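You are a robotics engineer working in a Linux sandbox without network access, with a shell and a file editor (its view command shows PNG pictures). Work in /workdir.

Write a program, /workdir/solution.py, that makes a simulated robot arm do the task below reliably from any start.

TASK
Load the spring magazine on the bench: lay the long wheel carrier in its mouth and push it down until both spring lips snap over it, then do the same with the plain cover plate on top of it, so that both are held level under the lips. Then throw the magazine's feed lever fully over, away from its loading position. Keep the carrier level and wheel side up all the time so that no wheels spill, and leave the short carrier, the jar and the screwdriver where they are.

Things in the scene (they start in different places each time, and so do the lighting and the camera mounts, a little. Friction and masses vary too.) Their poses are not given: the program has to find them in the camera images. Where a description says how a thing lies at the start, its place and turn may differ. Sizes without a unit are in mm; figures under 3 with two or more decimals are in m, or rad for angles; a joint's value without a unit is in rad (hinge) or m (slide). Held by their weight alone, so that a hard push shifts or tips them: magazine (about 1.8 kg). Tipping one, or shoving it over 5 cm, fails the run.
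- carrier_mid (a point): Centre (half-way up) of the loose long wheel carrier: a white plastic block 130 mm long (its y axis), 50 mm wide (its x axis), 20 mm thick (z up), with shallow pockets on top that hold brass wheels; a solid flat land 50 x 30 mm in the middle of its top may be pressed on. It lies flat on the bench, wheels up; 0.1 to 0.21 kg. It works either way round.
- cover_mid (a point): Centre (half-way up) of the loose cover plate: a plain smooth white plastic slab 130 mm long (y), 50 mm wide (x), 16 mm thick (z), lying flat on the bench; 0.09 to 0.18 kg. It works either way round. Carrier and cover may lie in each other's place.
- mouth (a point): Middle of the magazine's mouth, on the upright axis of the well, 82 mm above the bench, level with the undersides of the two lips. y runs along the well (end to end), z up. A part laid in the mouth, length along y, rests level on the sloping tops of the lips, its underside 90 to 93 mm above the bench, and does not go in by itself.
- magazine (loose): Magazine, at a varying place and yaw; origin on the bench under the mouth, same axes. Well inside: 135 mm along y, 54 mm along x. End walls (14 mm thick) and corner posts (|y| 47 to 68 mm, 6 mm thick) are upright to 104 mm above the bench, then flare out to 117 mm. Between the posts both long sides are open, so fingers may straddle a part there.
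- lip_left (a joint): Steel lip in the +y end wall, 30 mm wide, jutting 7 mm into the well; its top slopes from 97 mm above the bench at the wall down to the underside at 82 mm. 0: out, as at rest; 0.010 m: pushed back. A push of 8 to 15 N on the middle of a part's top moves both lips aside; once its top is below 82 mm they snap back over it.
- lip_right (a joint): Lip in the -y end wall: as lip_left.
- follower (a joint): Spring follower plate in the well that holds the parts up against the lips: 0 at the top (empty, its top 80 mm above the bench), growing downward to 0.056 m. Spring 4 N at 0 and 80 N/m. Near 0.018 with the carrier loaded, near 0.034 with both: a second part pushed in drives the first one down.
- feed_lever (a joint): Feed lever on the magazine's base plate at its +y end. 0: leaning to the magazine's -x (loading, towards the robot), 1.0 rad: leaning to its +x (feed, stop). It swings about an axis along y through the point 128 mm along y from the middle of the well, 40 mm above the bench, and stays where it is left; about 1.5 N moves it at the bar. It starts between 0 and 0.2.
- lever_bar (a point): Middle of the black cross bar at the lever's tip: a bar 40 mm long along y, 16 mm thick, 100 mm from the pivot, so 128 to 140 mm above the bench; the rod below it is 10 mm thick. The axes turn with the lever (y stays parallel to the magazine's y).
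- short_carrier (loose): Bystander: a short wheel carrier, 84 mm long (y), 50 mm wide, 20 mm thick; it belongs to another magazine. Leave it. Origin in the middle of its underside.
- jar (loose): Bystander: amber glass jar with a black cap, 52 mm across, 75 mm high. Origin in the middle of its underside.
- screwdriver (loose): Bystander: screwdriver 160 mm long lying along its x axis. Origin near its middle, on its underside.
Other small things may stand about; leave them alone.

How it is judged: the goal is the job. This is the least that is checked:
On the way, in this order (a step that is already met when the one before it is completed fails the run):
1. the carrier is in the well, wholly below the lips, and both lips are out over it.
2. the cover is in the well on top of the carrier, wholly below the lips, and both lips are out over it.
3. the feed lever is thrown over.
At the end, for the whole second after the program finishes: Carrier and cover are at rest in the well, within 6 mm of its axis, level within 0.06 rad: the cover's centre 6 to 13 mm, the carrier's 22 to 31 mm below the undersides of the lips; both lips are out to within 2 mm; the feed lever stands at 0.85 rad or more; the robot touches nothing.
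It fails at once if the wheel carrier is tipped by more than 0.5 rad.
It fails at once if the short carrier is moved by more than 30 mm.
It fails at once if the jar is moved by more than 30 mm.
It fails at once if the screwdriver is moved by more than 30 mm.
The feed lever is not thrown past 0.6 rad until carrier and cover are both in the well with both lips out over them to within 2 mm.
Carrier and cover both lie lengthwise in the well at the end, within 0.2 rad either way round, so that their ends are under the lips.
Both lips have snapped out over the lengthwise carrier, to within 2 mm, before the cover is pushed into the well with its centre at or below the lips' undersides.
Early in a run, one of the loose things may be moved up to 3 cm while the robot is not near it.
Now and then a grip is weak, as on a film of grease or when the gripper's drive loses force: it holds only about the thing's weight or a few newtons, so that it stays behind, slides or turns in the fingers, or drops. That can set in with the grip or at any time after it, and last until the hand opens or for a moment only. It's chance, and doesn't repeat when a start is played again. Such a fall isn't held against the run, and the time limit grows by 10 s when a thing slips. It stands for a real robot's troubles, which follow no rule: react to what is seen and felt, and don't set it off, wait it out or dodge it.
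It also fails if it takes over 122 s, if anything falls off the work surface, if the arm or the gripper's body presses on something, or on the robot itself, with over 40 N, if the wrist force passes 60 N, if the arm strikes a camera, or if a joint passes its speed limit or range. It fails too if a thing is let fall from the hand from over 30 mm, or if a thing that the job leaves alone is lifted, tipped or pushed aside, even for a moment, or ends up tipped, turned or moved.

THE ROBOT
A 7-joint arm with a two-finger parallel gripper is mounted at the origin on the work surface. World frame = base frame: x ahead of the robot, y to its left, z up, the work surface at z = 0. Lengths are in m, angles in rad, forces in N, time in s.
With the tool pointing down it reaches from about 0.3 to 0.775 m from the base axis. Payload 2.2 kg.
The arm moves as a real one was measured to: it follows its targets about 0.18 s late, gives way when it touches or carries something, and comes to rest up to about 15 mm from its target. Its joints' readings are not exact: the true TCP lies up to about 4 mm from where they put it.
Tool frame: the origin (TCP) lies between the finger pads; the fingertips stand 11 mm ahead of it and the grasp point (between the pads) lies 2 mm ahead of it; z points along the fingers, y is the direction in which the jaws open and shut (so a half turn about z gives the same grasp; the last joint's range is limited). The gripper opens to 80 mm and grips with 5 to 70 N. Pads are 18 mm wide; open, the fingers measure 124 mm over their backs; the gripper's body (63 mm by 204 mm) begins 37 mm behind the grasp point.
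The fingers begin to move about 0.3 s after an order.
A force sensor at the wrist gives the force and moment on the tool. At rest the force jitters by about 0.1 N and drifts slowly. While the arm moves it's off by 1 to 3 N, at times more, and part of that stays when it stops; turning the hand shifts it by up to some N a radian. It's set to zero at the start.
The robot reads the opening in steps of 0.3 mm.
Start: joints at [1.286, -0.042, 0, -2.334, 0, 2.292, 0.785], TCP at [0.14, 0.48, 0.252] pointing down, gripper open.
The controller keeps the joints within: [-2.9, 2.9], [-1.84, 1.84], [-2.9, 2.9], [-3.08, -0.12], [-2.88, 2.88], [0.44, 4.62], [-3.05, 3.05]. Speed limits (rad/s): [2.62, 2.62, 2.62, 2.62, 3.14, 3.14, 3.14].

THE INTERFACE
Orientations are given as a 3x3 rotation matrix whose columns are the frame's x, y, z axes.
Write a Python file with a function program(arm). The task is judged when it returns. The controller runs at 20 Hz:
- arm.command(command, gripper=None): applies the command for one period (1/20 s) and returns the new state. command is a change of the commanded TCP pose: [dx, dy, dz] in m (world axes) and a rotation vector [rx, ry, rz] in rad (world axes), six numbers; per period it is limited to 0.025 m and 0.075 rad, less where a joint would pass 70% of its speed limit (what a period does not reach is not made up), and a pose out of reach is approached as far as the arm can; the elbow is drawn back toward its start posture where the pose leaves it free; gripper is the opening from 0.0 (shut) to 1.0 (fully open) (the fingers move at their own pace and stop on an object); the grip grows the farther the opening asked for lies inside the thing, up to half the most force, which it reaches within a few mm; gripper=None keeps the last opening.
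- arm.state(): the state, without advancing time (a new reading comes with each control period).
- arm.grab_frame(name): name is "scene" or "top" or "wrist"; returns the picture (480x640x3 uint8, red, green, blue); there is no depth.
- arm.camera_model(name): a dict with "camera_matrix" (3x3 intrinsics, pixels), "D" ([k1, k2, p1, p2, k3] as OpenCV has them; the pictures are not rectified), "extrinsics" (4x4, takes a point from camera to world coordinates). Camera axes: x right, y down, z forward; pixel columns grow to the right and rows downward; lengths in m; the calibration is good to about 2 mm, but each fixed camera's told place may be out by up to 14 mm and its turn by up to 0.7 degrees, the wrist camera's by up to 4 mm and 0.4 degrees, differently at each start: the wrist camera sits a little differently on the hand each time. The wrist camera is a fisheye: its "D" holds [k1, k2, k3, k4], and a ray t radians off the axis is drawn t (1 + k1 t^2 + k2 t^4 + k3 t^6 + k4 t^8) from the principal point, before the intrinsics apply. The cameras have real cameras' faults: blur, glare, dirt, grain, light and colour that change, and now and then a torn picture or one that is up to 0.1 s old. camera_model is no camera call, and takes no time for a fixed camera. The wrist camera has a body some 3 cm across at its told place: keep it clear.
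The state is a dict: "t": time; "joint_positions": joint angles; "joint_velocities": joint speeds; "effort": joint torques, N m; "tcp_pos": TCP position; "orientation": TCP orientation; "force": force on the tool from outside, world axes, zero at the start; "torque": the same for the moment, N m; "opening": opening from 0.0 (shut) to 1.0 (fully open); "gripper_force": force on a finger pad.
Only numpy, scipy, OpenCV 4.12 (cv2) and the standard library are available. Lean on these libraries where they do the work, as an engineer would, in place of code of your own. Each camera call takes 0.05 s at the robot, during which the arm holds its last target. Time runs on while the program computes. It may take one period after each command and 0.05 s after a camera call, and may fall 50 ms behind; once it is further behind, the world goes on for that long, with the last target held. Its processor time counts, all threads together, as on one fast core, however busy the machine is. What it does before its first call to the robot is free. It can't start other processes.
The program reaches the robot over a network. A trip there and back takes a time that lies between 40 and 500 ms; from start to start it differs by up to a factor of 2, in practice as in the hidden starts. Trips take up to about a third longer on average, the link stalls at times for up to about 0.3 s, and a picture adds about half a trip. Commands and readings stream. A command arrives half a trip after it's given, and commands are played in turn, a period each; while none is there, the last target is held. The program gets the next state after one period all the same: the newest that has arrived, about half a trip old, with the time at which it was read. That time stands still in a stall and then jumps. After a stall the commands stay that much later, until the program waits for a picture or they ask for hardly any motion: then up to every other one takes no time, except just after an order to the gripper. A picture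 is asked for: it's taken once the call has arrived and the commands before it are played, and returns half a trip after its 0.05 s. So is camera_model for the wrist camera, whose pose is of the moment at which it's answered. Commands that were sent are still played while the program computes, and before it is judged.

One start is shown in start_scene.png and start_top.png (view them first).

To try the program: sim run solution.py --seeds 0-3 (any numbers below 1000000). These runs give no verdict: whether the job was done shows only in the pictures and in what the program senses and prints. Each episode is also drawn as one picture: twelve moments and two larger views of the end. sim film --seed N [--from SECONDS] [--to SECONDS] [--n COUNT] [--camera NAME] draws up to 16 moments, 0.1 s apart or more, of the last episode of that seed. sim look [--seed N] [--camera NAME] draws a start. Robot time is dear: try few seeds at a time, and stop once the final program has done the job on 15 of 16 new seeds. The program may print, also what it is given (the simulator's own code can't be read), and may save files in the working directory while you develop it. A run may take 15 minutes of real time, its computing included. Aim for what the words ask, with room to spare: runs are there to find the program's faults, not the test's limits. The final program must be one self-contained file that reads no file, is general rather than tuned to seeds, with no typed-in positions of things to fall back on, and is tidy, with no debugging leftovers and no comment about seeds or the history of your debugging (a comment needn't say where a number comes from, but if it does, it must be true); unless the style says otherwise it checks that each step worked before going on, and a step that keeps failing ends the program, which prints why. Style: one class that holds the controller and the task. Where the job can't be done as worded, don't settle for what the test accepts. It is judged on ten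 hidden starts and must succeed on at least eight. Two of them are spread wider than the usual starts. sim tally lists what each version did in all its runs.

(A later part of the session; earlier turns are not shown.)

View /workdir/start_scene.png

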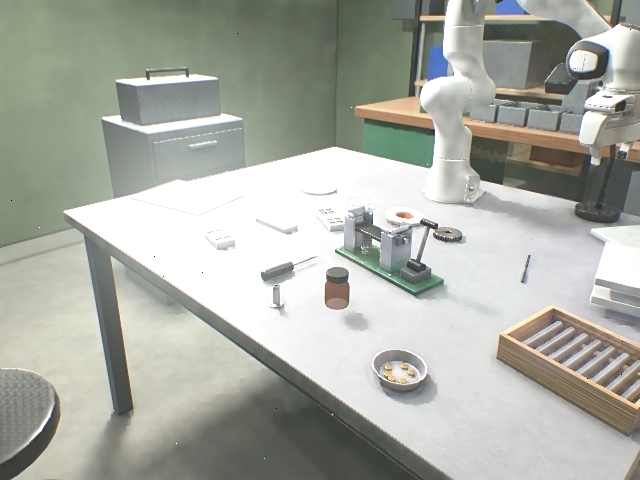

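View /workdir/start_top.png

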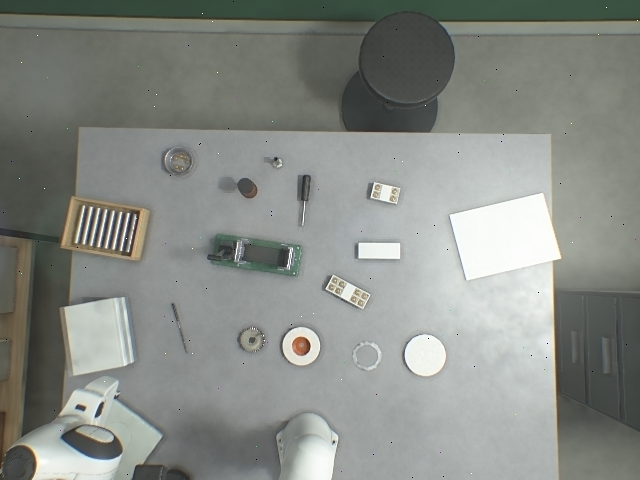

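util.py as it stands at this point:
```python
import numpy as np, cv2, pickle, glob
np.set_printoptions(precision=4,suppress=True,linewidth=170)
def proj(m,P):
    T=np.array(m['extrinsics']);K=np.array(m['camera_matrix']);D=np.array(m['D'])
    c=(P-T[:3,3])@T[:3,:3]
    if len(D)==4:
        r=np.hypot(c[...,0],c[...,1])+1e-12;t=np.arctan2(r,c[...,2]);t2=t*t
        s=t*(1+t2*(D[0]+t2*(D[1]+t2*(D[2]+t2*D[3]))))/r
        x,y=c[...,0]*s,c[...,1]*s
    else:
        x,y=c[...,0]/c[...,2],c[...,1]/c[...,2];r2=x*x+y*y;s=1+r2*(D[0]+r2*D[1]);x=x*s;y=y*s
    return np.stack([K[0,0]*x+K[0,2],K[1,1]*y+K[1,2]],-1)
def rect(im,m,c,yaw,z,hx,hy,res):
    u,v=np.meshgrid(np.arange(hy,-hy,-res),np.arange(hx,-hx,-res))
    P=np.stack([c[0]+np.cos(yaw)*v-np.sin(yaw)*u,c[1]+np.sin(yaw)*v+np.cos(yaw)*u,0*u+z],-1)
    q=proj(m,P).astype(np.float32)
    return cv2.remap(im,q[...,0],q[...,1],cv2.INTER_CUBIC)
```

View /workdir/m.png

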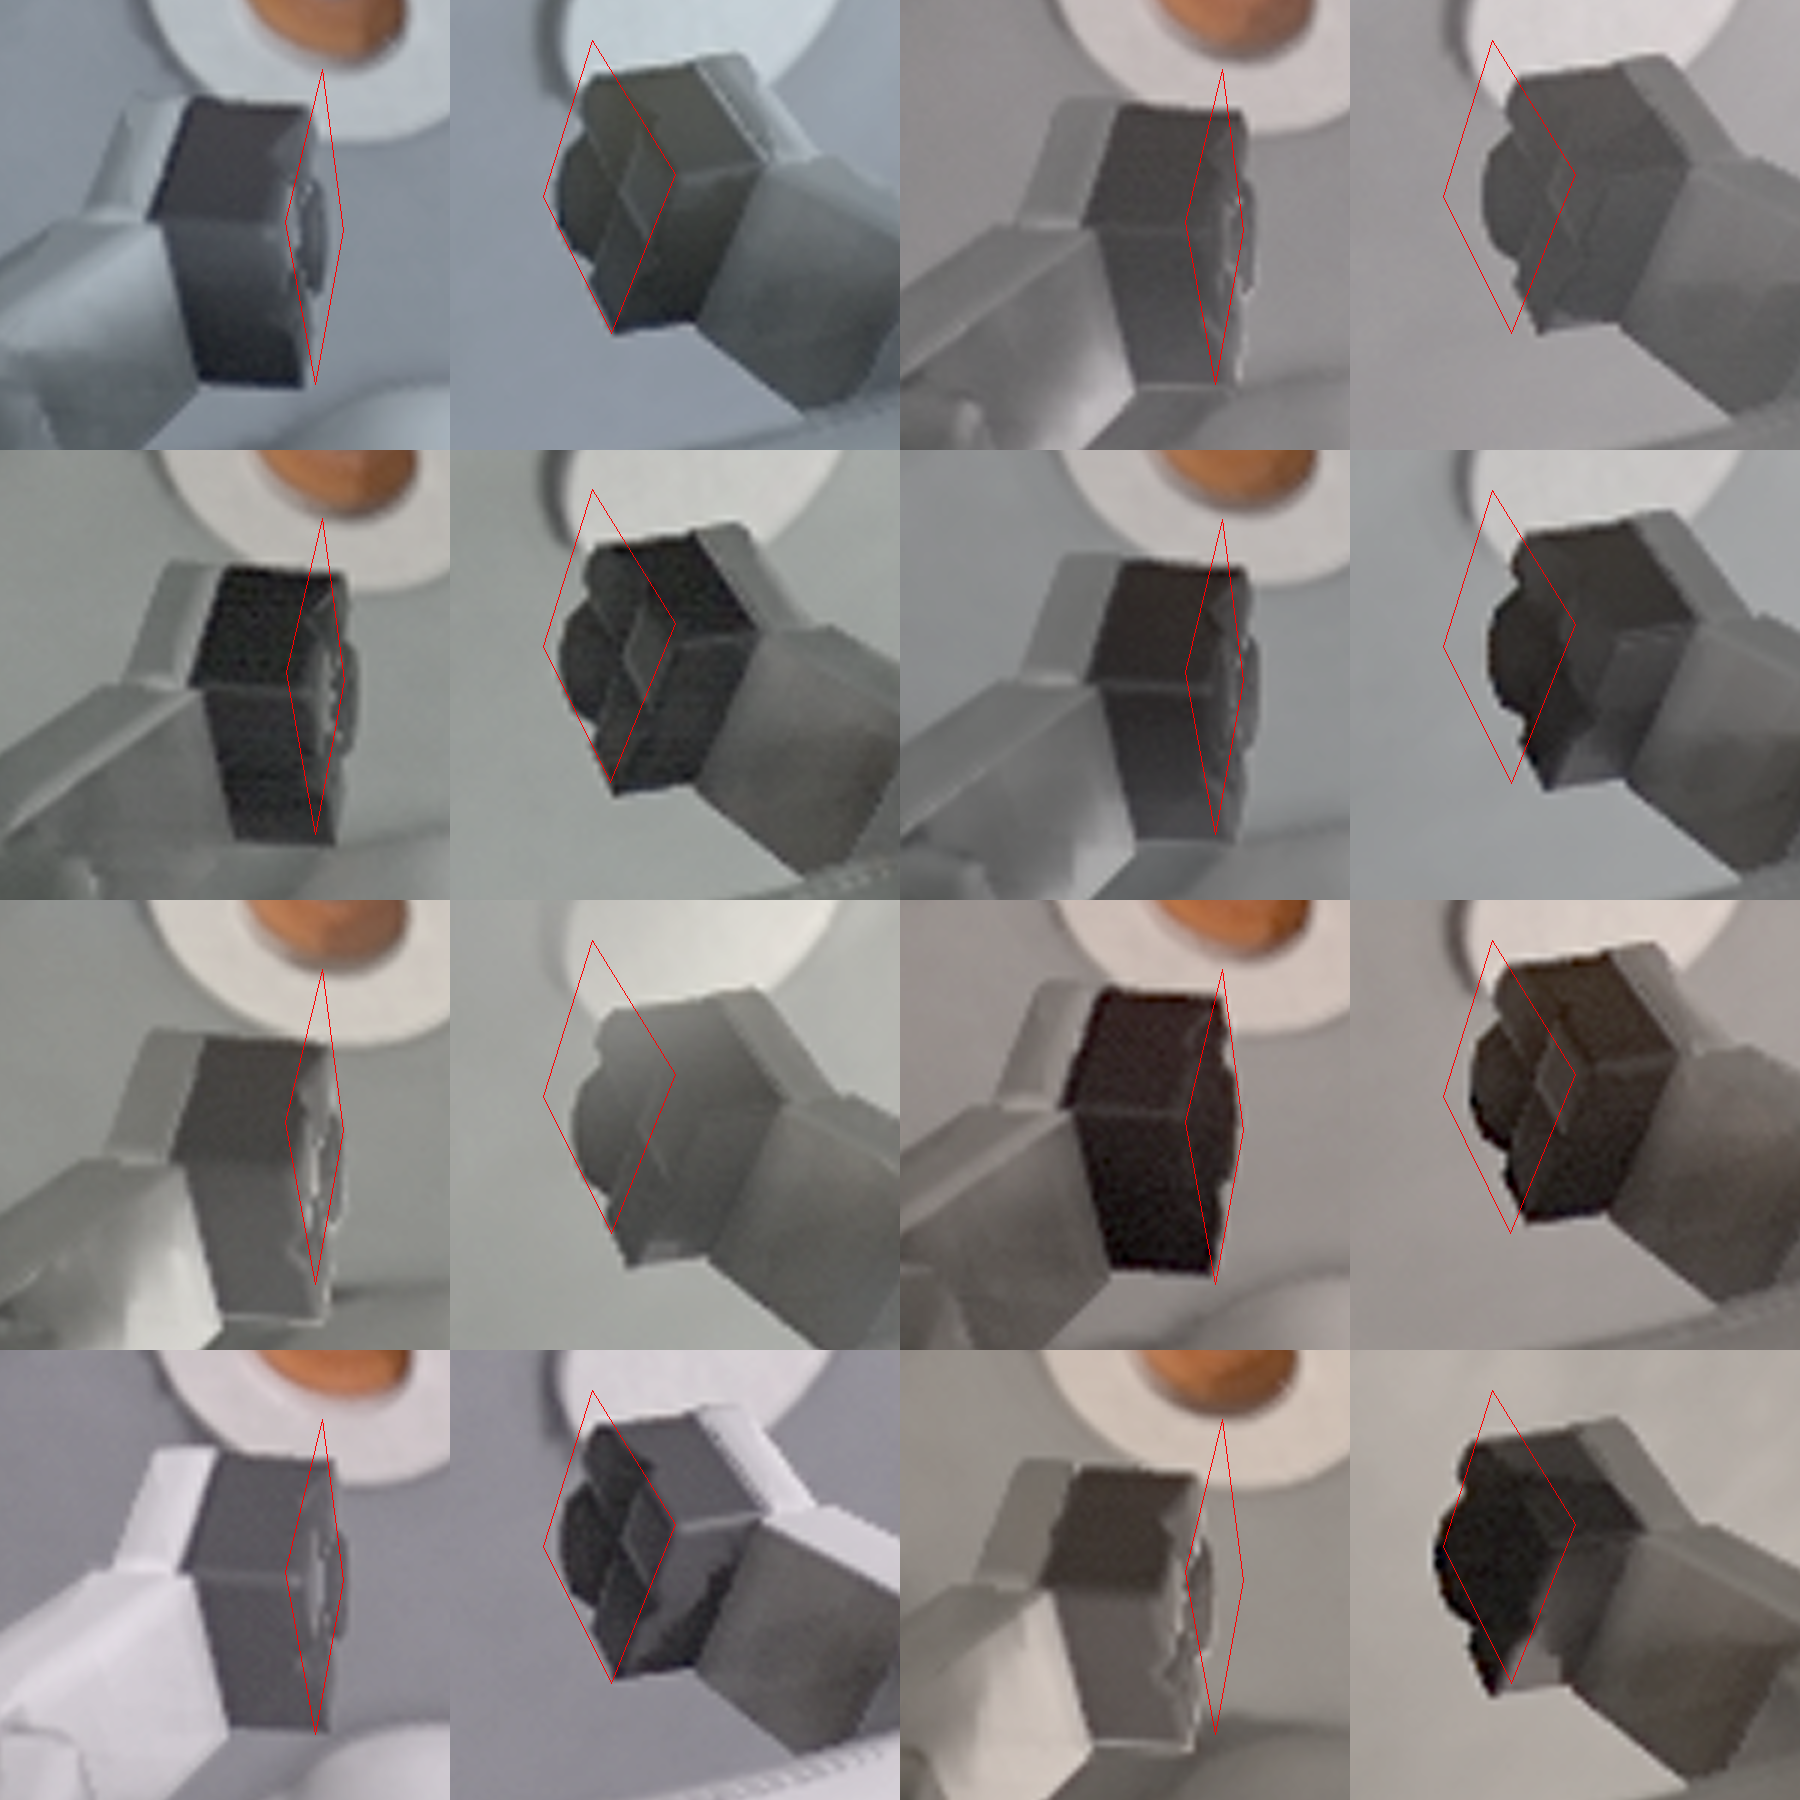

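```bash
cd /workdir; cat > padcal.py <<'EOF'
from util import *
from scipy.optimize import minimize
import sys
L=np.array([(190,685),(222,566),(345,574),(347,640),(358,690),(352,755),(338,762),(335,845),(233,841)],float)
R=np.array([(757,630),(693,531),(596,546),(582,580),(588,595),(560,640),(570,700),(598,722),(594,745),(612,797),(693,785)],float)
L=(L-[0,450]+.5)/6-.5+[220,300];R=(R-[450,450]+.5)/6-.5+[410,300]
def pts(poly,sgn):
    P=[];N=[]
    for a,b in zip(poly[:-1],poly[1:]):
        d=b-a;n=max(1,int(np.linalg.norm(d)/2));t=(np.arange(n)+.5)/n
        P+=list(a+t[:,None]*d);N+=[sgn*np.array([d[1],-d[0]])/np.linalg.norm(d)]*n
    return np.array(P),np.array(N)
out=[]
for f in sorted(glob.glob('data/sv_*'))+glob.glob('data/ex1*'):
    log,shots=pickle.load(open(f,'rb'));n,im,m,st=shots[1 if 'sv' in f else 3]
    g=np.log(cv2.GaussianBlur(im.astype(np.float32).mean(2),(0,0),.7)+5)
    r=[]
    for poly,s in ((L,1),(R,-1)):
        P,N=pts(poly,s);G=np.stack(np.meshgrid(np.arange(-10,10,.25),np.arange(-10,10,.25)),-1).reshape(-1,1,2)
        S=lambda q:cv2.remap(g,q.astype(np.float32),None,cv2.INTER_LINEAR)
        sc=np.tanh((S(G+P+N)-S(G+P-N))/.5).mean(1);i=sc.argmax();r+=[*G[i,0],sc[i]]
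    print(f,np.array(r));out.append(r)
o=np.mean(out,0);print(o)
print(np.round(L+o[:2],1).tolist());print(np.round(R+o[3:5],1).tolist())
EOF
python3 padcal.py
```

```text
data/sv_11.pkl [ 0.     -0.25    0.9145  0.      0.      0.9777]
data/sv_13.pkl [ 0.25   -1.      0.8238  5.25   -1.75    0.9218]
data/sv_18.pkl [-2.75    3.      0.6599  2.25    2.75    0.6888]
data/sv_21.pkl [-4.     -4.5     0.98    2.     -4.5     0.9432]
data/sv_22.pkl [-1.5    -2.25    0.7558  0.     -3.25    0.9224]
data/sv_25.pkl [-7.75   -0.75    0.6676 -3.5    -0.5     0.9457]
data/sv_7.pkl [-5.75   -2.5     0.8295 -0.5    -3.      0.8857]
data/sv_9.pkl [-0.5    -2.25    0.7276  3.75   -3.      0.7968]
data/ex1_14699312.pkl [-8.25   -0.5     0.8202 -4.     -0.75    0.8928]
[-3.3611 -1.2222  0.7977  0.5833 -1.5556  0.8861]
[[247.9, 337.5], [253.2, 317.7], [273.7, 319.0], [274.1, 330.0], [275.9, 338.4], [274.9, 349.2], [272.6, 350.4], [272.1, 364.2], [255.1, 363.5]]
[[461.3, 328.0], [450.7, 311.5], [434.5, 314.0], [432.2, 319.7], [433.2, 322.2], [428.5, 329.7], [430.2, 339.7], [434.8, 343.4], [434.2, 347.2], [437.2, 355.9], [450.7, 353.9]]
```

```bash
cd /workdir; cat >> padcal.py <<'EOF'
T=np.eye(4);T[:3,:3]=st['orientation'];T[:3,3]=st['tcp_pos'];X=np.linalg.inv(T)@m['extrinsics']
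for poly,sy in ((L+o[:2],-1),(R+o[3:5],1)):
    u=cv2.fisheye.undistortPoints(poly[None],m['camera_matrix'],m['D'])[0];d=np.c_[u,np.ones(len(u))];d/=np.linalg.norm(d,axis=1)[:,None]
    P=X[:3,3]+d@X[:3,:3].T*np.linalg.norm(np.array([0,sy*.044,.002])-X[:3,3])
    print([tuple(p) for p in np.round(P*1000,1).tolist()])
EOF
python3 padcal.py | tail -2
cat > solution.py <<'EOF'
"""Load the spring magazine with the wheel carrier and the cover, then throw its feed lever.

Everything is found with the wrist camera.  A survey picture gives rough places; close pictures,
to which the things' known edges are fitted, give exact ones.  Each part is laid in the mouth,
let go, and pushed under the lips with the shut fingers.  Poses are 4x4 matrices, lengths in m.
"""
from types import SimpleNamespace

import cv2
import numpy as np
from scipy.optimize import least_squares
from scipy.spatial.transform import Rotation

PERIOD = 0.05

# Parts.  A part's frame lies in the middle of its top, with y along its length.
HALF_WIDTH, HALF_LENGTH = 0.025, 0.065
THICKNESS = {"carrier": 0.020, "cover": 0.016}
WHEELS = [(x, y) for x in (-0.012, 0.012) for y in (-0.052, -0.028, 0.028, 0.052)]

# Magazine, in its own frame.
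PLATE_HALF_WIDTH, PLATE_ENDS, PLATE_TOP = 0.0475, (-0.1015, 0.1665), 0.010
LIP_UNDERSIDE, RESTING_UNDERSIDE, FLARE_TOP = 0.082, 0.0915, 0.117
TOWER_HALF_SIZE = np.array([0.045, 0.105])          # footprint of walls, posts and lip housings
LEVER_Y, LEVER_PIVOT_Z, LEVER_LENGTH, LEVER_UPRIGHT = 0.128, 0.040, 0.100, 0.5
BAR_RADIUS, BAR_HALF_LENGTH = 0.008, 0.020

# Hand.
MAX_OPENING, FINGERTIP, PAD_HALF_WIDTH = 0.080, 0.011, 0.009
STRADDLE = 0.068                                    # opening with which a part is approached
GRASP_HEIGHT = FINGERTIP + 0.003                    # of the TCP over a part's underside
CARRY_HEIGHT = FLARE_TOP + 0.020 + GRASP_HEIGHT
SAFE_HEIGHT = 0.185                                 # fingertips pass over the lever
# Outlines of the two open pads as the wrist camera sees them, in the tool frame, in mm.
PAD_OUTLINES = (
    @@L@@,
    @@R@@)
# Hand positions from which the wrist camera sees the whole bench within reach.
SURVEY_POINTS = ((0.47, -0.10, 0.35), (0.42, -0.26, 0.33), (0.50, 0.10, 0.35))


def pose(x=0.0, y=0.0, z=0.0, yaw=0.0, pitch=0.0, roll=0.0):
    """Pose, or stack of poses: pitch turns about the own x axis, roll about the own y axis."""
    values = np.stack(np.broadcast_arrays(x, y, z, yaw, pitch, roll), -1).astype(float)
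    result = np.broadcast_to(np.eye(4), values.shape[:-1] + (4, 4)).copy()
    result[..., :3, :3] = Rotation.from_euler("ZXY", values[..., 3:]).as_matrix()
    result[..., :3, 3] = values[..., :3]
    return result


def transform(frame, points):
    return points @ np.swapaxes(frame[..., :3, :3], -1, -2) + frame[..., None, :3, 3]


def yaw_of(frame):
    return np.arctan2(frame[1, 0], frame[0, 0])


def wrap(angle):
    return (angle + np.pi) % (2 * np.pi) - np.pi


def edge(start, end, outward, spacing=0.003):
    """Samples of a straight edge, as rows of (point, direction from bright to dark)."""
    start, end = np.array(start, float), np.array(end, float)
    count = max(1, round(np.linalg.norm(end - start) / spacing))
    points = start + ((np.arange(count) + 0.5) / count)[:, None] * (end - start)
    return np.hstack([points, np.tile(outward, (count, 1))])


def long_edges(half_width, y0, y1, z=0.0):
    return [edge((s * half_width, y0, z), (s * half_width, y1, z), (s, 0, 0)) for s in (-1, 1)]


def end_edge(y, x0, x1, z=0.0):
    """Both stretches x0 < |x| < x1 of an end edge."""
    return np.vstack([edge((s * x0, y, z), (s * x1, y, z), (0, np.sign(y), 0), 0.002)
                      for s in (-1, 1)])


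# The tool pointing down with its x axis along a thing's y axis, so that the jaws span its width.
ALONG = pose(yaw=np.pi / 2, pitch=np.pi)


class MagazineLoader:
    def __init__(self, arm):
        self.arm = arm
        self.state = arm.state()
        model = arm.camera_model("wrist")
        self.trip = float(np.clip(arm.state()["t"] - self.state["t"], 0.1, 0.6))
        self.state = arm.state()
        self.intrinsics = np.array(model["camera_matrix"], float)
        self.distortion = np.array(model["D"], float)
        self.mount = np.linalg.inv(self.hand()) @ np.array(model["extrinsics"])
        self.target = self.hand()       # what the controller has been told
        self.goal = self.hand()         # where the hand is meant to be
        self.opening = 1.0
        self.magazine = None
        self.parts = {}

    # ---------------------------------------------------------------- pictures

    def look(self):
        """Take a wrist picture and split it into channels that do not depend on the lighting."""
        picture = self.arm.grab_frame("wrist")
        self.state = self.arm.state()
        return self.make_view(picture, self.hand())

    @staticmethod
    def make_view(picture, hand):
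        smooth = cv2.GaussianBlur(picture.astype(np.float32), (0, 0), 0.7)
        level = np.median(smooth[40:320:4, 120:520:4], axis=(0, 1)) + 1
        red, green, blue = cv2.split(cv2.log(smooth / level + 0.05))
        return SimpleNamespace(hand=hand, bright=(red + green + blue) / 3,
                               green=green - (red + blue) / 2, brass=red - blue)

    def project(self, view, points):
        local = transform(np.linalg.inv(view.hand @ self.mount), points.reshape(-1, 3))
        rays = local[:, :2] / np.maximum(local[:, 2:], 1e-3)
        pixels = cv2.fisheye.distortPoints(rays[None], self.intrinsics, self.distortion)
        return pixels.reshape(points.shape[:-1] + (2,))

    @staticmethod
    def sample(image, pixels):
        return cv2.remap(image, pixels.astype(np.float32), None, cv2.INTER_LINEAR,
                         borderMode=cv2.BORDER_REPLICATE)

    def search_bench(self, view, kind, centre, half_size, cell=0.0025):
        """Best place of the "magazine", "carrier" or "cover" in an area: (pose, score 0..1)."""
        if kind == "magazine":
            image, height, half_x, (y0, y1) = view.green, PLATE_TOP, PLATE_HALF_WIDTH, PLATE_ENDS
        else:
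            image, height, half_x = view.bright, THICKNESS[kind], HALF_WIDTH
            y0, y1 = -HALF_LENGTH, HALF_LENGTH
        rim = int(np.hypot(half_x, y1) / cell) + 2
        rows, cols = (int(h / cell) for h in half_size)
        xs = centre[0] + cell * np.arange(-rows - rim, rows + rim + 1)
        ys = centre[1] + cell * np.arange(-cols - rim, cols + rim + 1)
        pixels = self.project(view, np.stack(np.meshgrid(xs, ys, height, indexing="ij"), -1)[:, :, 0])
        flat = cv2.GaussianBlur(self.sample(image, pixels), (0, 0), 0.7)
        slope_x, slope_y = np.gradient(flat)
        brass = self.sample(view.brass, pixels)
        wheel = np.tanh((cv2.GaussianBlur(brass, (0, 0), 0.004 / cell)
                         - cv2.GaussianBlur(brass, (0, 0), 0.020 / cell)) / 0.08)
        busy = np.tanh(cv2.blur(np.hypot(slope_x, slope_y), (3, 3)) / 0.1)

        best = (None, -np.inf)
        yaws = np.radians(np.arange(-90, 90, 2 if kind == "magazine" else 4))
        for yaw in yaws:
            c, s = np.cos(yaw), np.sin(yaw)

            def mean(field, offsets):
                total = np.zeros((2 * rows + 1, 2 * cols + 1), np.float32)
                for x, y in offsets:
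                    i, j = rim + round((c * x - s * y) / cell), rim + round((s * x + c * y) / cell)
                    total += field[i:i + 2 * rows + 1, j:j + 2 * cols + 1]
                return total / len(offsets)

            across = np.tanh((float(c) * slope_x + float(s) * slope_y) / 0.04)
            along = np.tanh((float(c) * slope_y - float(s) * slope_x) / 0.04)
            sides = [-k * mean(across, [(k * half_x, y) for y in np.linspace(y0, y1, 12)[1:-1]])
                     for k in (-1, 1)]
            ends = [-np.sign(y) * mean(along, [(x * half_x, y) for x in (-0.8, -0.4, 0.4, 0.8)])
                    for y in (y0, y1)]
            score = (sides[0] + sides[1] + np.minimum(*sides) + np.maximum(*ends)
                     + 0.5 * np.minimum(*ends)) / 4.5
            if kind == "carrier":
                score = 0.4 * score + 0.6 * mean(wheel, WHEELS)
            elif kind == "cover":
                score -= 0.5 * mean(busy, WHEELS)
            i, j = np.unravel_index(score.argmax(), score.shape)
            if score[i, j] > best[1]:
                best = (pose(xs[rim + i], ys[rim + j], height, yaw), score[i, j])
        return best

    def search(self, view, image, edges, place, grids, reach=0.0015, contrast=0.2):
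        """Best of all combinations in grids, as arguments of place: (arguments, score 0..1)."""
        trials = np.stack(np.meshgrid(*grids), -1).reshape(-1, len(grids))
        poses = place(*trials.T)
        score = 0
        for samples in edges:
            samples = samples[::max(1, len(samples) // 12)]
            inner, outer = (self.sample(image, self.project(view, transform(
                poses, samples[:, :3] + k * reach * samples[:, 3:]))) for k in (-1, 1))
            score = score + np.tanh((inner - outer) / contrast).mean(1) / len(edges)
        return trials[score.argmax()], score.max()

    def fit(self, view, image, edges, place, start, spread, contrast=0.03):
        """Refine the arguments of place until the edges lie on the picture's.

        Returns the arguments and, for each edge, the share of it that was found in the picture.
        """
        samples = np.vstack(edges)
        start, spread = np.array(start, float), np.array(spread, float)
        points, outward = samples[:, :3], samples[:, 3:]
        tangent = np.cross(outward, (0, 0, 1.0))
        step = np.zeros(len(start))
        for radius in (4.0, 2.5):
            frame = place(*(start + step * spread))
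            pixels, ahead, outside = (self.project(view, transform(frame, points + 0.001 * d))
                                      for d in (0, tangent, outward))
            normal = (ahead - pixels)[:, ::-1] * (1, -1)
            normal *= (np.sign((normal * (outside - pixels)).sum(1))
                       / np.linalg.norm(normal, axis=1))[:, None]
            offsets = np.arange(-radius, radius + 0.01, 0.125)
            line = pixels[:, None] + offsets[:, None] * normal[:, None]
            drop = (self.sample(image, line - 0.75 * normal[:, None])
                    - self.sample(image, line + 0.75 * normal[:, None]))
            peak = drop.argmax(1)
            seen = (drop.max(1) > contrast) & (peak > 0) & (peak < len(offsets) - 1)
            found = pixels + offsets[peak, None] * normal

            def distance(step):
                now = self.project(view, transform(place(*(start + step * spread)), points))
                return ((now - found) * normal).sum(1)

            step = least_squares(lambda u: np.r_[distance(u)[seen], 0.5 * u], step,
                                 loss="cauchy", f_scale=0.6, ftol=1e-4, max_nfev=12).x
        agrees = seen & (np.abs(distance(step)) < 1.2)
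        splits = np.cumsum([len(e) for e in edges])[:-1]
        return start + step * spread, np.array([a.mean() for a in np.split(agrees, splits)])

    def calibrate_mount(self, view):
        """Correct the camera's place on the hand by where it sees the open pads."""
        edges = []
        for outline, turn in zip(PAD_OUTLINES, (1, -1)):
            corners = np.array(outline) / 1000
            samples = []
            for a, b in zip(corners[:-1], corners[1:]):
                inward = turn * np.cross(b - a, self.mount[:3, 3] - a)
                samples.append(edge(a, b, inward / np.linalg.norm(inward), 0.001))
            edges += np.array_split(np.vstack(samples), 3)
        shift = np.zeros(3)
        for span, count in ((0.005, 11), (0.001, 9)):
            shift, score = self.search(
                view, view.bright, edges, lambda *d: view.hand @ pose(*d),
                [s + np.linspace(-span, span, count) for s in shift], 0.0006, 0.5)
        if score > 0.45:
            self.mount[:3, 3] -= shift
        return shift, score

    def part_on_bench(self, view, name, guess):
        """Exact pose of a part that lies near guess, or None."""
        rough, score = self.search_bench(view, name, guess[:2, 3], (0.05, 0.05), 0.002)
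        edges = (long_edges(HALF_WIDTH, -0.06, 0.06)
                 + [end_edge(y, 0, 0.022) for y in (-HALF_LENGTH, HALF_LENGTH)])
        values, share = self.fit(view, view.bright, edges, lambda *d: rough @ pose(*d),
                                 [0] * 4, (0.005, 0.005, 0.001, 0.05))
        self.note("bench", view, rough @ pose(*values), edges, score, share)
        if score < 0.45 or share[:2].min() < 0.4 or share[2:].max() < 0.5:
            return None
        return rough @ pose(*values)

    def part_in_hand(self, view, name):
        """Pose of the held part in the tool frame, or None.  Its +y end is the camera's."""
        def place(x, y, z, pitch, yaw=0.0):
            return view.hand @ np.linalg.inv(ALONG) @ pose(x, y, z, yaw, pitch)

        edges = long_edges(HALF_WIDTH, 0.012, 0.060) + [end_edge(HALF_LENGTH, 0, 0.022)]
        top = THICKNESS[name] - GRASP_HEIGHT
        rough, score = self.search(view, view.bright, edges, place, [
            (0,), np.arange(-0.018, 0.0181, 0.0015), top + np.arange(-0.014, 0.0061, 0.002),
            np.arange(-0.6, 0.601, 0.04)], 0.001)
        values, share = self.fit(view, view.bright, edges, place, np.r_[rough, 0],
                                 (0.001, 0.003, 0.003, 0.05, 0.005))
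        self.note("hand", view, place(*values), edges, score, share, values)
        if share[:2].min() < 0.4 or share[2] < 0.3:
            return None
        return np.linalg.inv(view.hand) @ place(*values)

    def part_in_magazine(self, view, name):
        """A part's (x, y, top height, yaw, pitch) in the magazine's frame, or None."""
        def place(*values):
            return self.magazine @ pose(*values)

        edges = (long_edges(HALF_WIDTH, -0.045, 0.045)
                 + [end_edge(y, 0.016, 0.023) for y in (-HALF_LENGTH, HALF_LENGTH)])
        rough, score = self.search(view, view.bright, edges, place, [
            np.arange(-0.004, 0.0041, 0.002), (-0.002, 0, 0.002), np.arange(0.076, 0.127, 0.003),
            (-0.025, 0, 0.025), np.arange(-0.25, 0.251, 0.05)])
        values, share = self.fit(view, view.bright, edges, place, rough,
                                 (0.003, 0.002, 0.005, 0.03, 0.05))
        self.note("mag-part", view, place(*values), edges, score, share, values)
        return values if share[:2].min() > 0.5 else None

    def locate_magazine(self, view, span):
        """Update the magazine's pose from the base plate's edges; False if they are not seen."""
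        def place(x, y, yaw, z=0.0):
            return self.magazine @ pose(x, y + LEVER_Y, z, yaw) @ pose(y=-LEVER_Y)

        edges = (long_edges(PLATE_HALF_WIDTH, 0.095, PLATE_ENDS[1] - 0.003, PLATE_TOP)
                 + [end_edge(PLATE_ENDS[1], 0.020, PLATE_HALF_WIDTH - 0.003, PLATE_TOP)])
        shifts = np.linspace(-span, span, 2 * round(span / 0.003) + 1)
        rough, score = self.search(view, view.green, edges, place,
                                   [shifts, shifts, np.linspace(-3 * span, 3 * span, 7)], 0.002)
        values, share = self.fit(view, view.green, edges, place, np.r_[rough, 0],
                                 (0.005, 0.005, 0.02, 0.002))
        self.note("magazine", view, place(*values), edges, score, share, values)
        if share.min() < 0.3 or share.mean() < 0.5:
            return False
        self.magazine = place(*values)
        return True

    def note(self, *args):
        pass
EOF
python3 - <<'EOF'
import subprocess
l=subprocess.run('python3 padcal.py',shell=True,capture_output=True,text=True).stdout.strip().split('\n')[-2:]
s=open('solution.py').read().replace('@@L@@',l[0]).replace('@@R@@',l[1]);open('solution.py','w').write(s)
EOF
cat > t1.py <<'EOF'
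from util import *
import solution as S,time
def mk(m,st):
    L=S.MagazineLoader.__new__(S.MagazineLoader)
    T=np.eye(4);T[:3,:3]=st['orientation'];T[:3,3]=st['tcp_pos']
    L.mount=np.linalg.inv(T)@m['extrinsics'];L.intrinsics=m['camera_matrix'];L.distortion=m['D']
    return L,T
o=[]
for f in sorted(glob.glob('data/sv_*'))+glob.glob('data/ex1*'):
    log,shots=pickle.load(open(f,'rb'));n,im,m,st=shots[1 if 'sv' in f else 3]
    L,T=mk(m,st);v=L.make_view(im,T);t=time.process_time()
    print(f,L.calibrate_mount(v),time.process_time()-t)
    d=np.clip(im[...,::-1]*(110/np.median(im)),0,255).astype(np.uint8)
    for k in ('magazine','carrier','cover'):
        t=time.process_time();P,sc=L.search_bench(v,k,(0.53,-0.05),(0.25,0.45),0.003);print('  ',k,P[:2,3],S.yaw_of(P),sc,time.process_time()-t)
        hx,y0,y1=(.0475,-.1015,.1665) if k=='magazine' else (.025,-.065,.065)
        E=np.vstack(S.long_edges(hx,y0,y1))[:,:3]
        for q in L.project(v,S.transform(P,E)): d[int(q[1]+.5)%480,int(q[0]+.5)%640]=(0,0,255) if k=='cover' else (255,0,0)
    o.append(d)
cv2.imwrite('m.png',np.vstack([np.hstack(o[i:i+3]) for i in (0,3,6)]))
EOF
python3 t1.py
```

View /workdir/m.png

```text
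[(0.7, -51.5, 0.1), (7.5, -49.3, 7.1), (6.1, -39.8, 8.6), (2.0, -39.5, 5.1), (-1.0, -38.6, 2.5), (-4.6, -39.0, -1.3), (-4.9, -40.0, -1.9), (-9.4, -40.1, -7.0), (-8.3, -47.8, -8.3)]
[(3.2, 52.9, -2.2), (8.3, 48.5, 6.0), (5.4, 40.9, 9.0), (2.8, 39.6, 7.7), (1.9, 40.1, 6.6), (-1.5, 37.6, 5.0), (-5.1, 38.2, 1.0), (-6.0, 40.3, -1.3), (-7.4, 39.8, -2.6), (-10.1, 40.9, -6.6), (-7.7, 47.2, -9.0)]
data/sv_11.pkl (array([-0.0025,  0.001 ,  0.0015]), np.float32(0.956835)) 0.04829858100000006
   magazine [ 0.524 -0.011] -0.34906585039886584 0.6146256526311239 0.457596264
   carrier [ 0.449 -0.422] -0.5235987755982988 0.7771559264924791 0.16433050199999988
   cover [ 0.566 -0.335] -0.7330382858376184 0.9662814951605267 0.159665253
data/sv_13.pkl (array([ 0.001,  0.002, -0.001]), np.float32(0.89863324)) 0.05574385900000012
   magazine [0.629 0.106] -0.20943951023931953 0.6522795855998993 0.468581967
   carrier [ 0.581 -0.122] 0.6632251157578453 0.982873374885983 0.16079643600000004
   cover [ 0.524 -0.446] -0.6632251157578453 0.9427825721601645 0.16828468699999988
data/sv_18.pkl (array([-0.001 ,  0.0005, -0.002 ]), np.float32(0.72044957)) 0.05281014199999978
   magazine [0.533 0.148] -0.3141592653589793 0.49722645845678115 0.450468823
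   carrier [ 0.587 -0.362] -0.8028514559173916 0.8714791754881541 0.16726663899999972
   cover [ 0.506 -0.143] -0.6632251157578453 0.9854729822319415 0.16778766899999997
data/sv_21.pkl (array([ 0.0023,  0.    , -0.0003]), np.float32(0.9845681)) 0.05324834299999992
   magazine [0.557 0.016] -0.27925268031909267 0.7211997972594367 0.45173153399999944
   carrier [ 0.623 -0.179] 0.5934119456780722 0.9070597807566325 0.16633131800000012
   cover [ 0.575 -0.398] 0.3141592653589793 0.8320463904076152 0.16200554799999978
data/sv_22.pkl (array([-0.0005,  0.0005,  0.0015]), np.float32(0.8717693)) 0.04011116200000053
   magazine [0.614 0.019] 0.03490658503988659 0.5681543548901876 0.4355669579999999
   carrier [ 0.437 -0.275] -1.2217304763960306 0.8966908401913114 0.15447231799999983
   cover [ 0.497 -0.152] 0.9424777960769378 0.9809600580483675 0.1289666829999998
data/sv_25.pkl (array([-0.0005, -0.0023,  0.    ]), np.float32(0.84572613)) 0.05980630400000031
   magazine [0.599 0.058] -0.13962634015954636 0.6733043193817139 0.43766355999999984
   carrier [ 0.554 -0.116] -0.24434609527920612 0.9682120508617825 0.1339938690000002
   cover [ 0.383 -0.413] 1.1519173063162575 0.9521241804791821 0.13536343699999964
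data/sv_7.pkl (array([ 0.001, -0.001,  0.   ]), np.float32(0.9046976)) 0.07429384299999953
   magazine [0.62  0.052] -0.24434609527920612 0.6521928641531203 0.512850899
   carrier [ 0.428 -0.335] 1.1519173063162575 0.8827403929498461 0.2156058139999999
   cover [ 0.551 -0.434] 0.8028514559173916 0.8738057836890221 0.20567344400000032
data/sv_9.pkl (array([ 0.001 ,  0.0015, -0.0003]), np.float32(0.7941038)) 0.05333878399999925
   magazine [0.689 0.109] 0.1047197551196598 0.4408021006319258 0.4975519559999997
   carrier [ 0.506 -0.233] 1.0122909661567112 0.893337000740899 0.21244402300000065
   cover [ 0.596 -0.098] 0.3141592653589793 0.9840385545459058 0.20590681300000035
data/ex1_14699312.pkl (array([-0.0003, -0.0025, -0.0003]), np.float32(0.90216935)) 0.05089842699999991
   magazine [0.599 0.22 ] 0.20943951023931953 0.48547350366910297 0.49191624400000045
   carrier [ 0.38  -0.302] -1.5009831567151235 0.515615130133099 0.2045795970000004
   cover [ 0.545 -0.062] 0.3141592653589793 0.9822890203860071 0.19871449800000107
```

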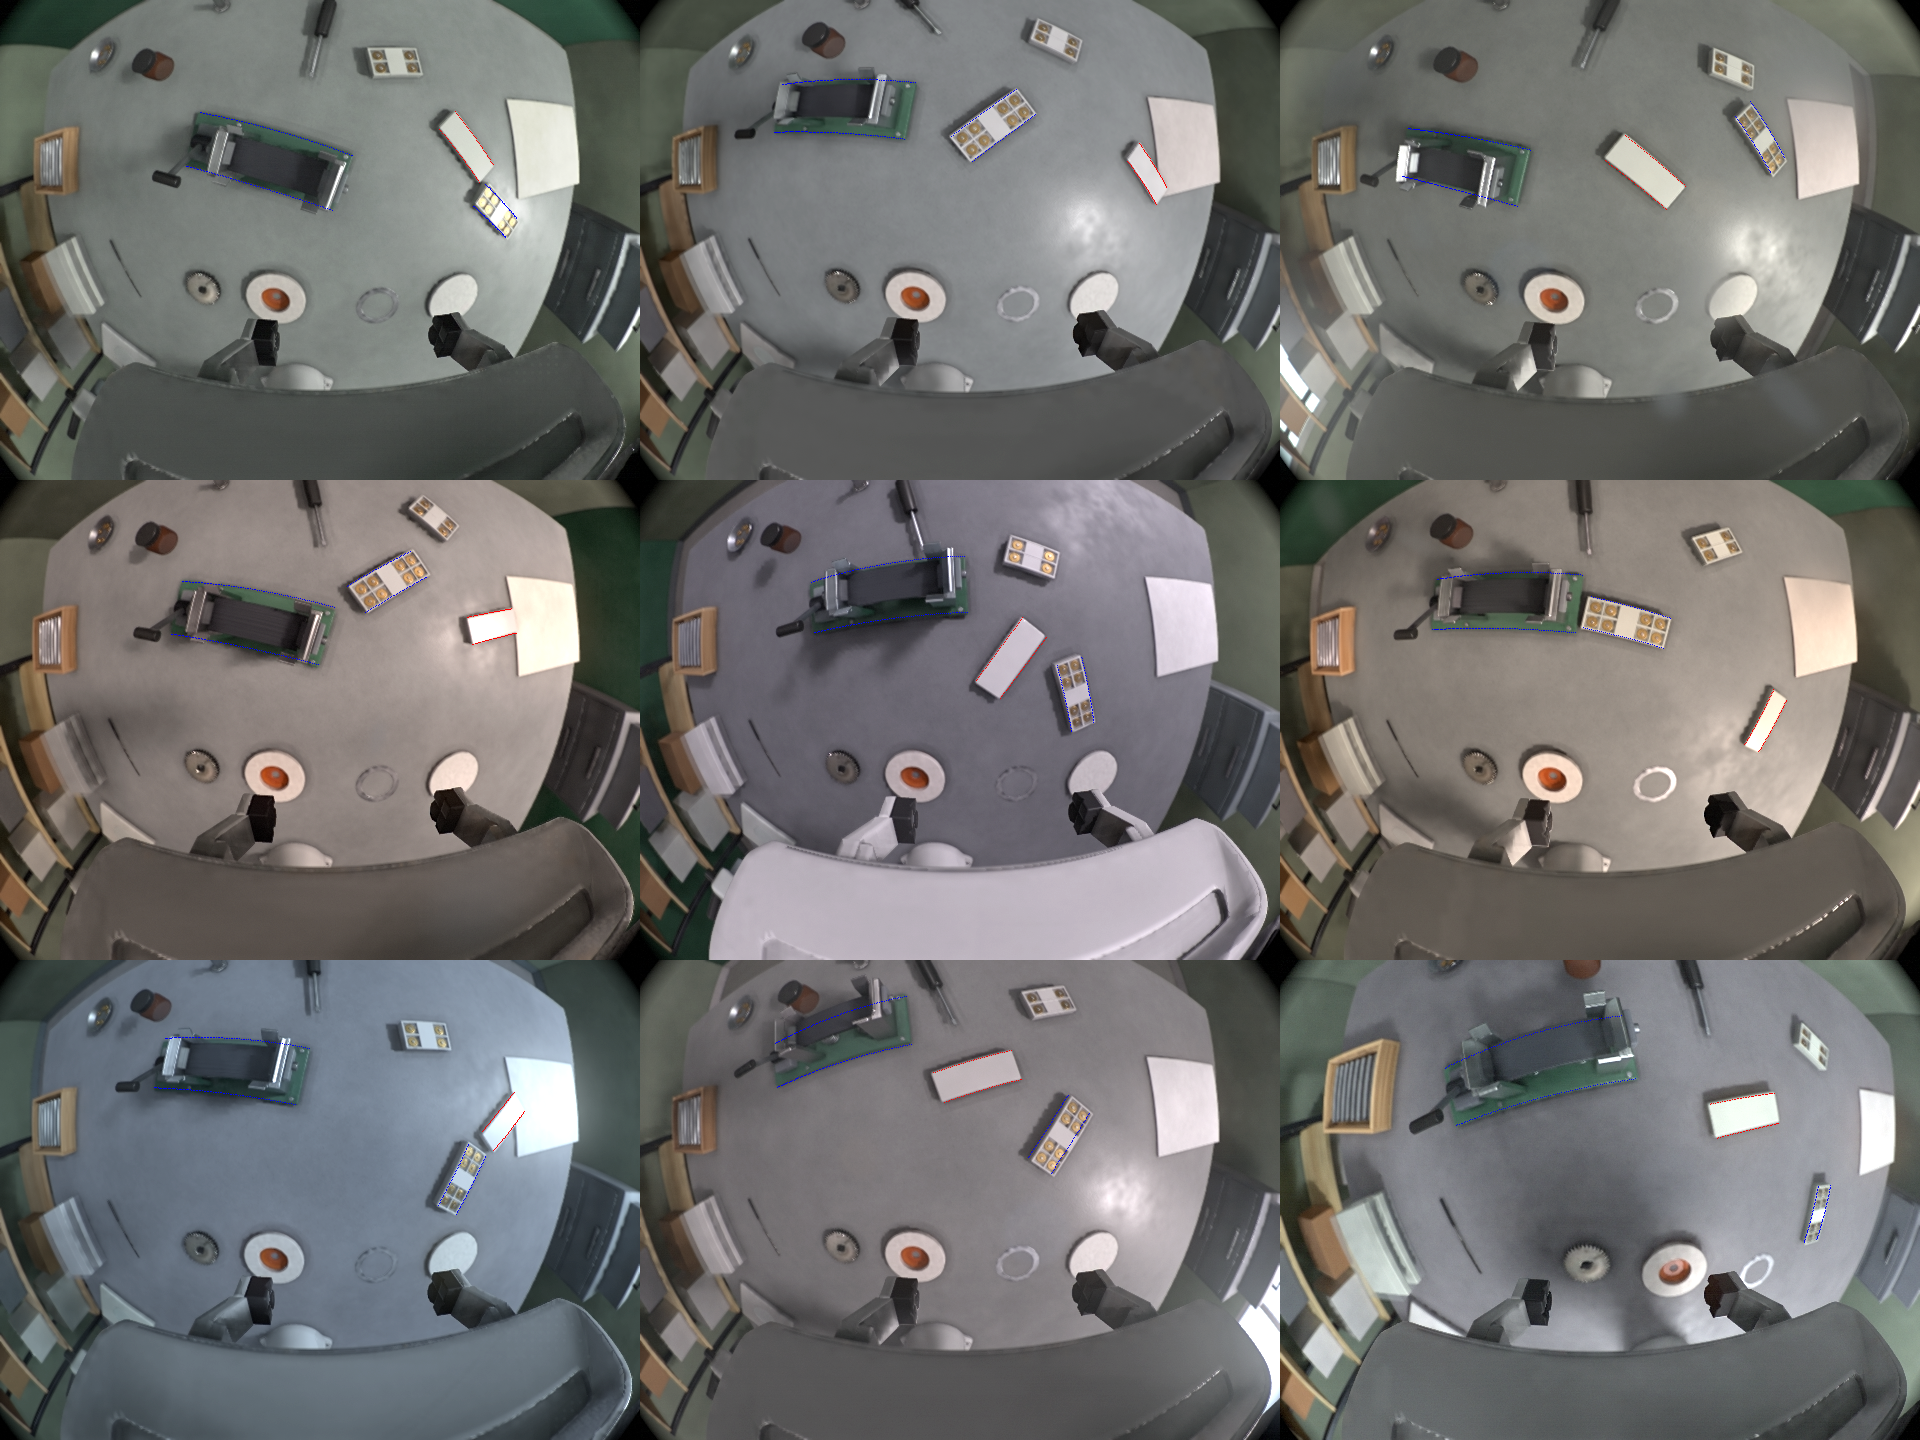

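```bash
cd /workdir; cp solution.py vision_part.py; cat > motion1.py <<'EOF'

    # ---------------------------------------------------------------- motion
    def hand(self):
        frame = np.eye(4)
        frame[:3, :3], frame[:3, 3] = self.state["orientation"], self.state["tcp_pos"]
        return frame

    @staticmethod
    def coordinates(frame, near_yaw=0.0):
        angles = Rotation.from_matrix(frame[:3, :3]).as_euler("ZXY")
        angles[0] = near_yaw + wrap(angles[0] - near_yaw)
        return np.r_[frame[:3, 3], angles]

    def measured(self):
        return self.coordinates(self.hand() @ np.linalg.inv(ALONG), self.goal[3])

    def step(self, goal=None, track=0, gripper=None):
        if goal is not None:
            self.goal = goal
        lag = round((self.trip + 0.2) / PERIOD)
        if self.state["t"] > self.last_reading:
            sag = self.sent[-min(lag, len(self.sent))] - self.measured()
            self.bias += 0.18 * np.array(track) * (sag - self.bias)
            self.bias = np.clip(self.bias, -MAX_BIAS, MAX_BIAS)
        self.last_reading = self.state["t"]
        target = self.goal + self.bias
        old, new = pose(*self.sent[-1]), pose(*target)
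        turn = Rotation.from_matrix(new[:3, :3] @ old[:3, :3].T).as_rotvec()
        self.state = self.arm.command(np.r_[new[:3, 3] - old[:3, 3], turn], gripper)
        self.sent.append(target)

    def move(self, *points, speed=0.45, track=0):
        legs = np.diff([self.goal, *points], axis=0)
        length = np.linalg.norm(legs[:, :3], axis=1)
        angle = np.linalg.norm(legs[:, 3:], axis=1)
        durations = np.max([1.5 * length / speed, np.sqrt(6 * length / 1.2), 1.5 * angle / 1.3, np.sqrt(6*angle/4),
                            np.full(len(legs), 0.15)], axis=0)
        overlaps = 0.45 * np.minimum(durations[:-1], durations[1:])
        starts = np.r_[0, np.cumsum(durations[:-1] - overlaps)]
        origin = self.goal
        for t in np.arange(PERIOD, starts[-1] + durations[-1] + PERIOD, PERIOD):
            u = np.clip((t - starts) / durations, 0, 1)
            if not np.any(track):
                self.bias *= 0.85
            self.step(origin + (u * u * (3 - 2 * u)) @ legs, track)

    def wait(self, seconds, track=0):
        for _ in range(round(seconds / PERIOD)):
            self.step(track=track)

    def grip(self, width):
        self.step(gripper=width / MAX_OPENING)

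    def rest(self):
        self.wait(0.35)

    def run(self):
        SIDE=(1,1,0,1,1,1)
        self.move(np.r_[SURVEY_POINTS[0], -np.pi / 2, 0, 0]); self.wait(0.5)
        view = self.look(); print(self.calibrate_mount(view))
        self.magazine, sc = self.search_bench(view, "magazine", (0.53,-0.05),(0.25,0.45),0.003)
        self.magazine[2,3]=0
        for n in THICKNESS: self.parts[n]=self.search_bench(view, n, (0.53,-0.05),(0.25,0.45),0.003)[0]
        M=lambda **k:self.coordinates(self.magazine@pose(**k))
        self.grip(STRADDLE)
        self.move(M(x=0.019,y=-0.081,z=0.2)); self.wait(0.6); self.look()
        self.move(M(z=CARRY_HEIGHT)); self.wait(0.6); self.locate_magazine(self.look(),0.03)
        for name in THICKNESS:
            P=self.parts[name]
            self.mark='to part'
            c=self.coordinates(P@pose(y=-0.02));c[2]=0.16;d=c.copy();d[2]=0.10
            self.move(c,d); self.wait(0.5)
            P=self.part_on_bench(self.look(),name,P)
            c=self.coordinates(P,c[3]);d=c.copy();c[2]=0.05;d[2]=GRASP_HEIGHT
            self.mark='down1';self.move(c,speed=0.15);self.wait(0.4);self.wait(1.0,1)
            self.mark='down2';self.move(d,speed=0.06,track=SIDE);self.wait(1.0,1)
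            self.mark='grip';self.grip(0.04);self.wait(1.2)
            c[2]=CARRY_HEIGHT
            self.mark='carry';self.move(c,M(z=CARRY_HEIGHT));self.wait(0.6)
            view=self.look();self.locate_magazine(view,0.03);H=self.part_in_hand(view,name)
            def place(z): return self.coordinates(self.magazine@pose(z=z+THICKNESS[name])@np.linalg.inv(H)@np.linalg.inv(ALONG))
            self.mark='align';self.move(place(0.125),speed=0.05,track=SIDE);self.wait(1.5,SIDE)
            view=self.look();self.locate_magazine(view,0.006);H=self.part_in_hand(view,name)
            self.mark='lower';self.move(place(0.091),speed=0.03,track=SIDE);self.wait(1.0,SIDE)
            self.look()
            self.mark='open';self.grip(STRADDLE);self.wait(1.0)
            self.mark='up';self.move(M(z=CARRY_HEIGHT),speed=0.15,track=SIDE);self.wait(0.5)
            view=self.look();self.locate_magazine(view,0.006);self.part_in_magazine(view,name)
            self.mark='shut';self.grip(0);self.wait(1.0,SIDE)
            self.mark='approach';self.move(M(z=0.091+THICKNESS[name]+FINGERTIP+0.006),speed=0.1,track=SIDE);self.wait(0.8,SIDE)
            f0=self.state['force'][2];self.mark='press'
            while self.measured()[2]>0.076+FINGERTIP and self.state['force'][2]-f0<30:
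                self.step(self.goal-np.array([0,0,0.015*PERIOD,0,0,0]),SIDE)
            self.wait(0.7,SIDE)
            self.mark='back';self.move(M(z=CARRY_HEIGHT),speed=0.06,track=SIDE);self.wait(0.5)
            view=self.look();self.locate_magazine(view,0.006);self.part_in_magazine(view,name)
            self.grip(STRADDLE)
            break

MAX_BIAS=np.array([.02,.02,.02,.06,.06,.06])
EOF
cat > devtail.py <<'EOF'

# ---- development wrapper
import pickle, time, traceback
np.set_printoptions(precision=4,suppress=True,linewidth=170)
class Dev(MagazineLoader):
    mark=''
    def __init__(self,arm):
        self.log=[];self.shots=[];self.notes=[]
        super().__init__(arm)
    def step(self,*a,**k):
        r=super().step(*a,**k)
        self.log.append((self.mark,self.goal.copy(),self.sent[-1].copy(),self.measured(),dict(self.state)))
        return r
    def make_view(self,picture,hand):
        v=MagazineLoader.make_view(picture,hand);v.index=len(self.shots)
        self.shots.append(dict(picture=picture,hand=hand,mount=self.mount.copy(),state=dict(self.state),magazine=None if self.magazine is None else self.magazine.copy(),mark=self.mark))
        return v
    def note(self,what,view,frame,edges,*info):
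        print('%6.1f #%d'%(self.state['t'],view.index),what,self.coordinates(frame)[:5],*[np.round(i,4) for i in info])
        self.notes.append((what,view.index,frame,np.vstack(edges),self.project(view,transform(frame,np.vstack(edges)[:,:3]))))
def program(arm):
    d=Dev(arm)
    try: d.run()
    except Exception: print(traceback.format_exc())
    finally:
        name='data/run_%d.pkl'%int(time.time()*1000%1e8);print(name,'trip',d.trip)
        pickle.dump(dict(log=d.log,shots=d.shots,notes=d.notes,K=d.intrinsics,D=d.distortion,mount=d.mount),open(name,'wb'))
EOF
python3 - <<'EOF'
s=open('vision_part.py').read()
s=s.replace('''        self.target = self.hand()       # what the controller has been told
        self.goal = self.hand()         # where the hand is meant to be
        self.opening = 1.0
''','''        self.goal = self.coordinates(self.hand() @ np.linalg.inv(ALONG))
        self.sent=[self.goal]; self.bias=np.zeros(6); self.last_reading=0
''')
open('dev.py','w').write(s+open('motion1.py').read()+open('devtail.py').read())
EOF
cat > go.sh <<'EOF'
#!/bin/bash
sim run ${2:-dev.py} --seeds $1 > last.log 2>&1
python3 - <<'E'
import re,os
t=open('last.log').read()
for blk in re.split(r'(?=^seed \d+: )',t,flags=re.M):
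    m=re.match(r'seed (\d+)',blk);f=re.search(r'data/run_\d+.pkl',blk)
    if m and f:
        n=0
        while os.path.exists(f'data/s{m[1]}_{n}.pkl'): n+=1
        os.rename(f[0],f'data/s{m[1]}_{n}.pkl');t=t.replace(f[0],f'data/s{m[1]}_{n}.pkl')
print(t)
E
EOF
chmod +x go.sh; ./go.sh 13
```

```text
seed 13: ran (41.11 s, 0.73 s of it while the program computed)
  peaks (forces smoothed over 0.04 s; joint_speed as a share of its limit): {'wrist_N': 19.12, 'joint_speed': 0.51}
  printed:
    (array([ 0.001 ,  0.002 , -0.0013]), np.float32(0.89694154))
       8.3 #2 magazine [ 0.6254  0.1148  0.0024 -0.2011  0.    ] 0.6118 [0.913  1.     0.7083] [-0.0064  0.0078  0.0084  0.0024]
      10.7 #3 bench [ 0.5807 -0.1123  0.0251  0.6608  0.    ] 0.9684 [1. 1. 1. 1.]
      18.6 #4 magazine [ 0.6253  0.115   0.0026 -0.203   0.    ] 0.6155 [0.8696 1.     0.7083] [ 0.0001  0.0003 -0.002   0.0003]
      18.6 #4 hand [ 0.6212  0.1163  0.1542 -0.1771 -0.0152] 0.7152 [1.     0.9375 0.9545] [-0.0004  0.0039  0.0016 -0.01    0.004 ]
      20.9 #5 magazine [ 0.6253  0.1153  0.0024 -0.2004  0.    ] 0.6252 [0.8261 1.     0.7917] [-0.0004  0.0003  0.0026 -0.0002]
      20.9 #5 hand [ 0.6214  0.091   0.1556 -0.2094  0.019 ] 0.7198 [1.     0.6875 0.9545] [-0.     -0.022   0.0107  0.0048  0.0007]
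      27.7 #7 magazine [ 0.6249  0.1153  0.002  -0.205   0.    ] 0.6462 [0.7826 1.     0.9583] [ 0.0002 -0.0001 -0.0046 -0.0004]
      27.7 #7 mag-part [ 0.6236  0.1172  0.0965 -0.1637  0.2073] 0.5939 [1.     0.2    0.6667 0.3333] [-0.0016  0.0016  0.0945  0.0414  0.2073]
      39.4 #8 magazine [ 0.6255  0.1147  0.0029 -0.2008  0.    ] 0.5431 [0.6957 0.6957 0.9167] [ 0.0002 -0.0004  0.0042  0.0009]
      39.4 #8 mag-part [ 0.6274  0.1122  0.0827 -0.2147  0.2593] 0.4517 [0.2333 0.1333 0.5    0.8333] [ 0.0024 -0.0021  0.0798 -0.0139  0.2593]
    data/s13_0.pkl trip 0.125
seed 13 drawn, picture: /workdir/pics/film_10_13.png
1 run
```

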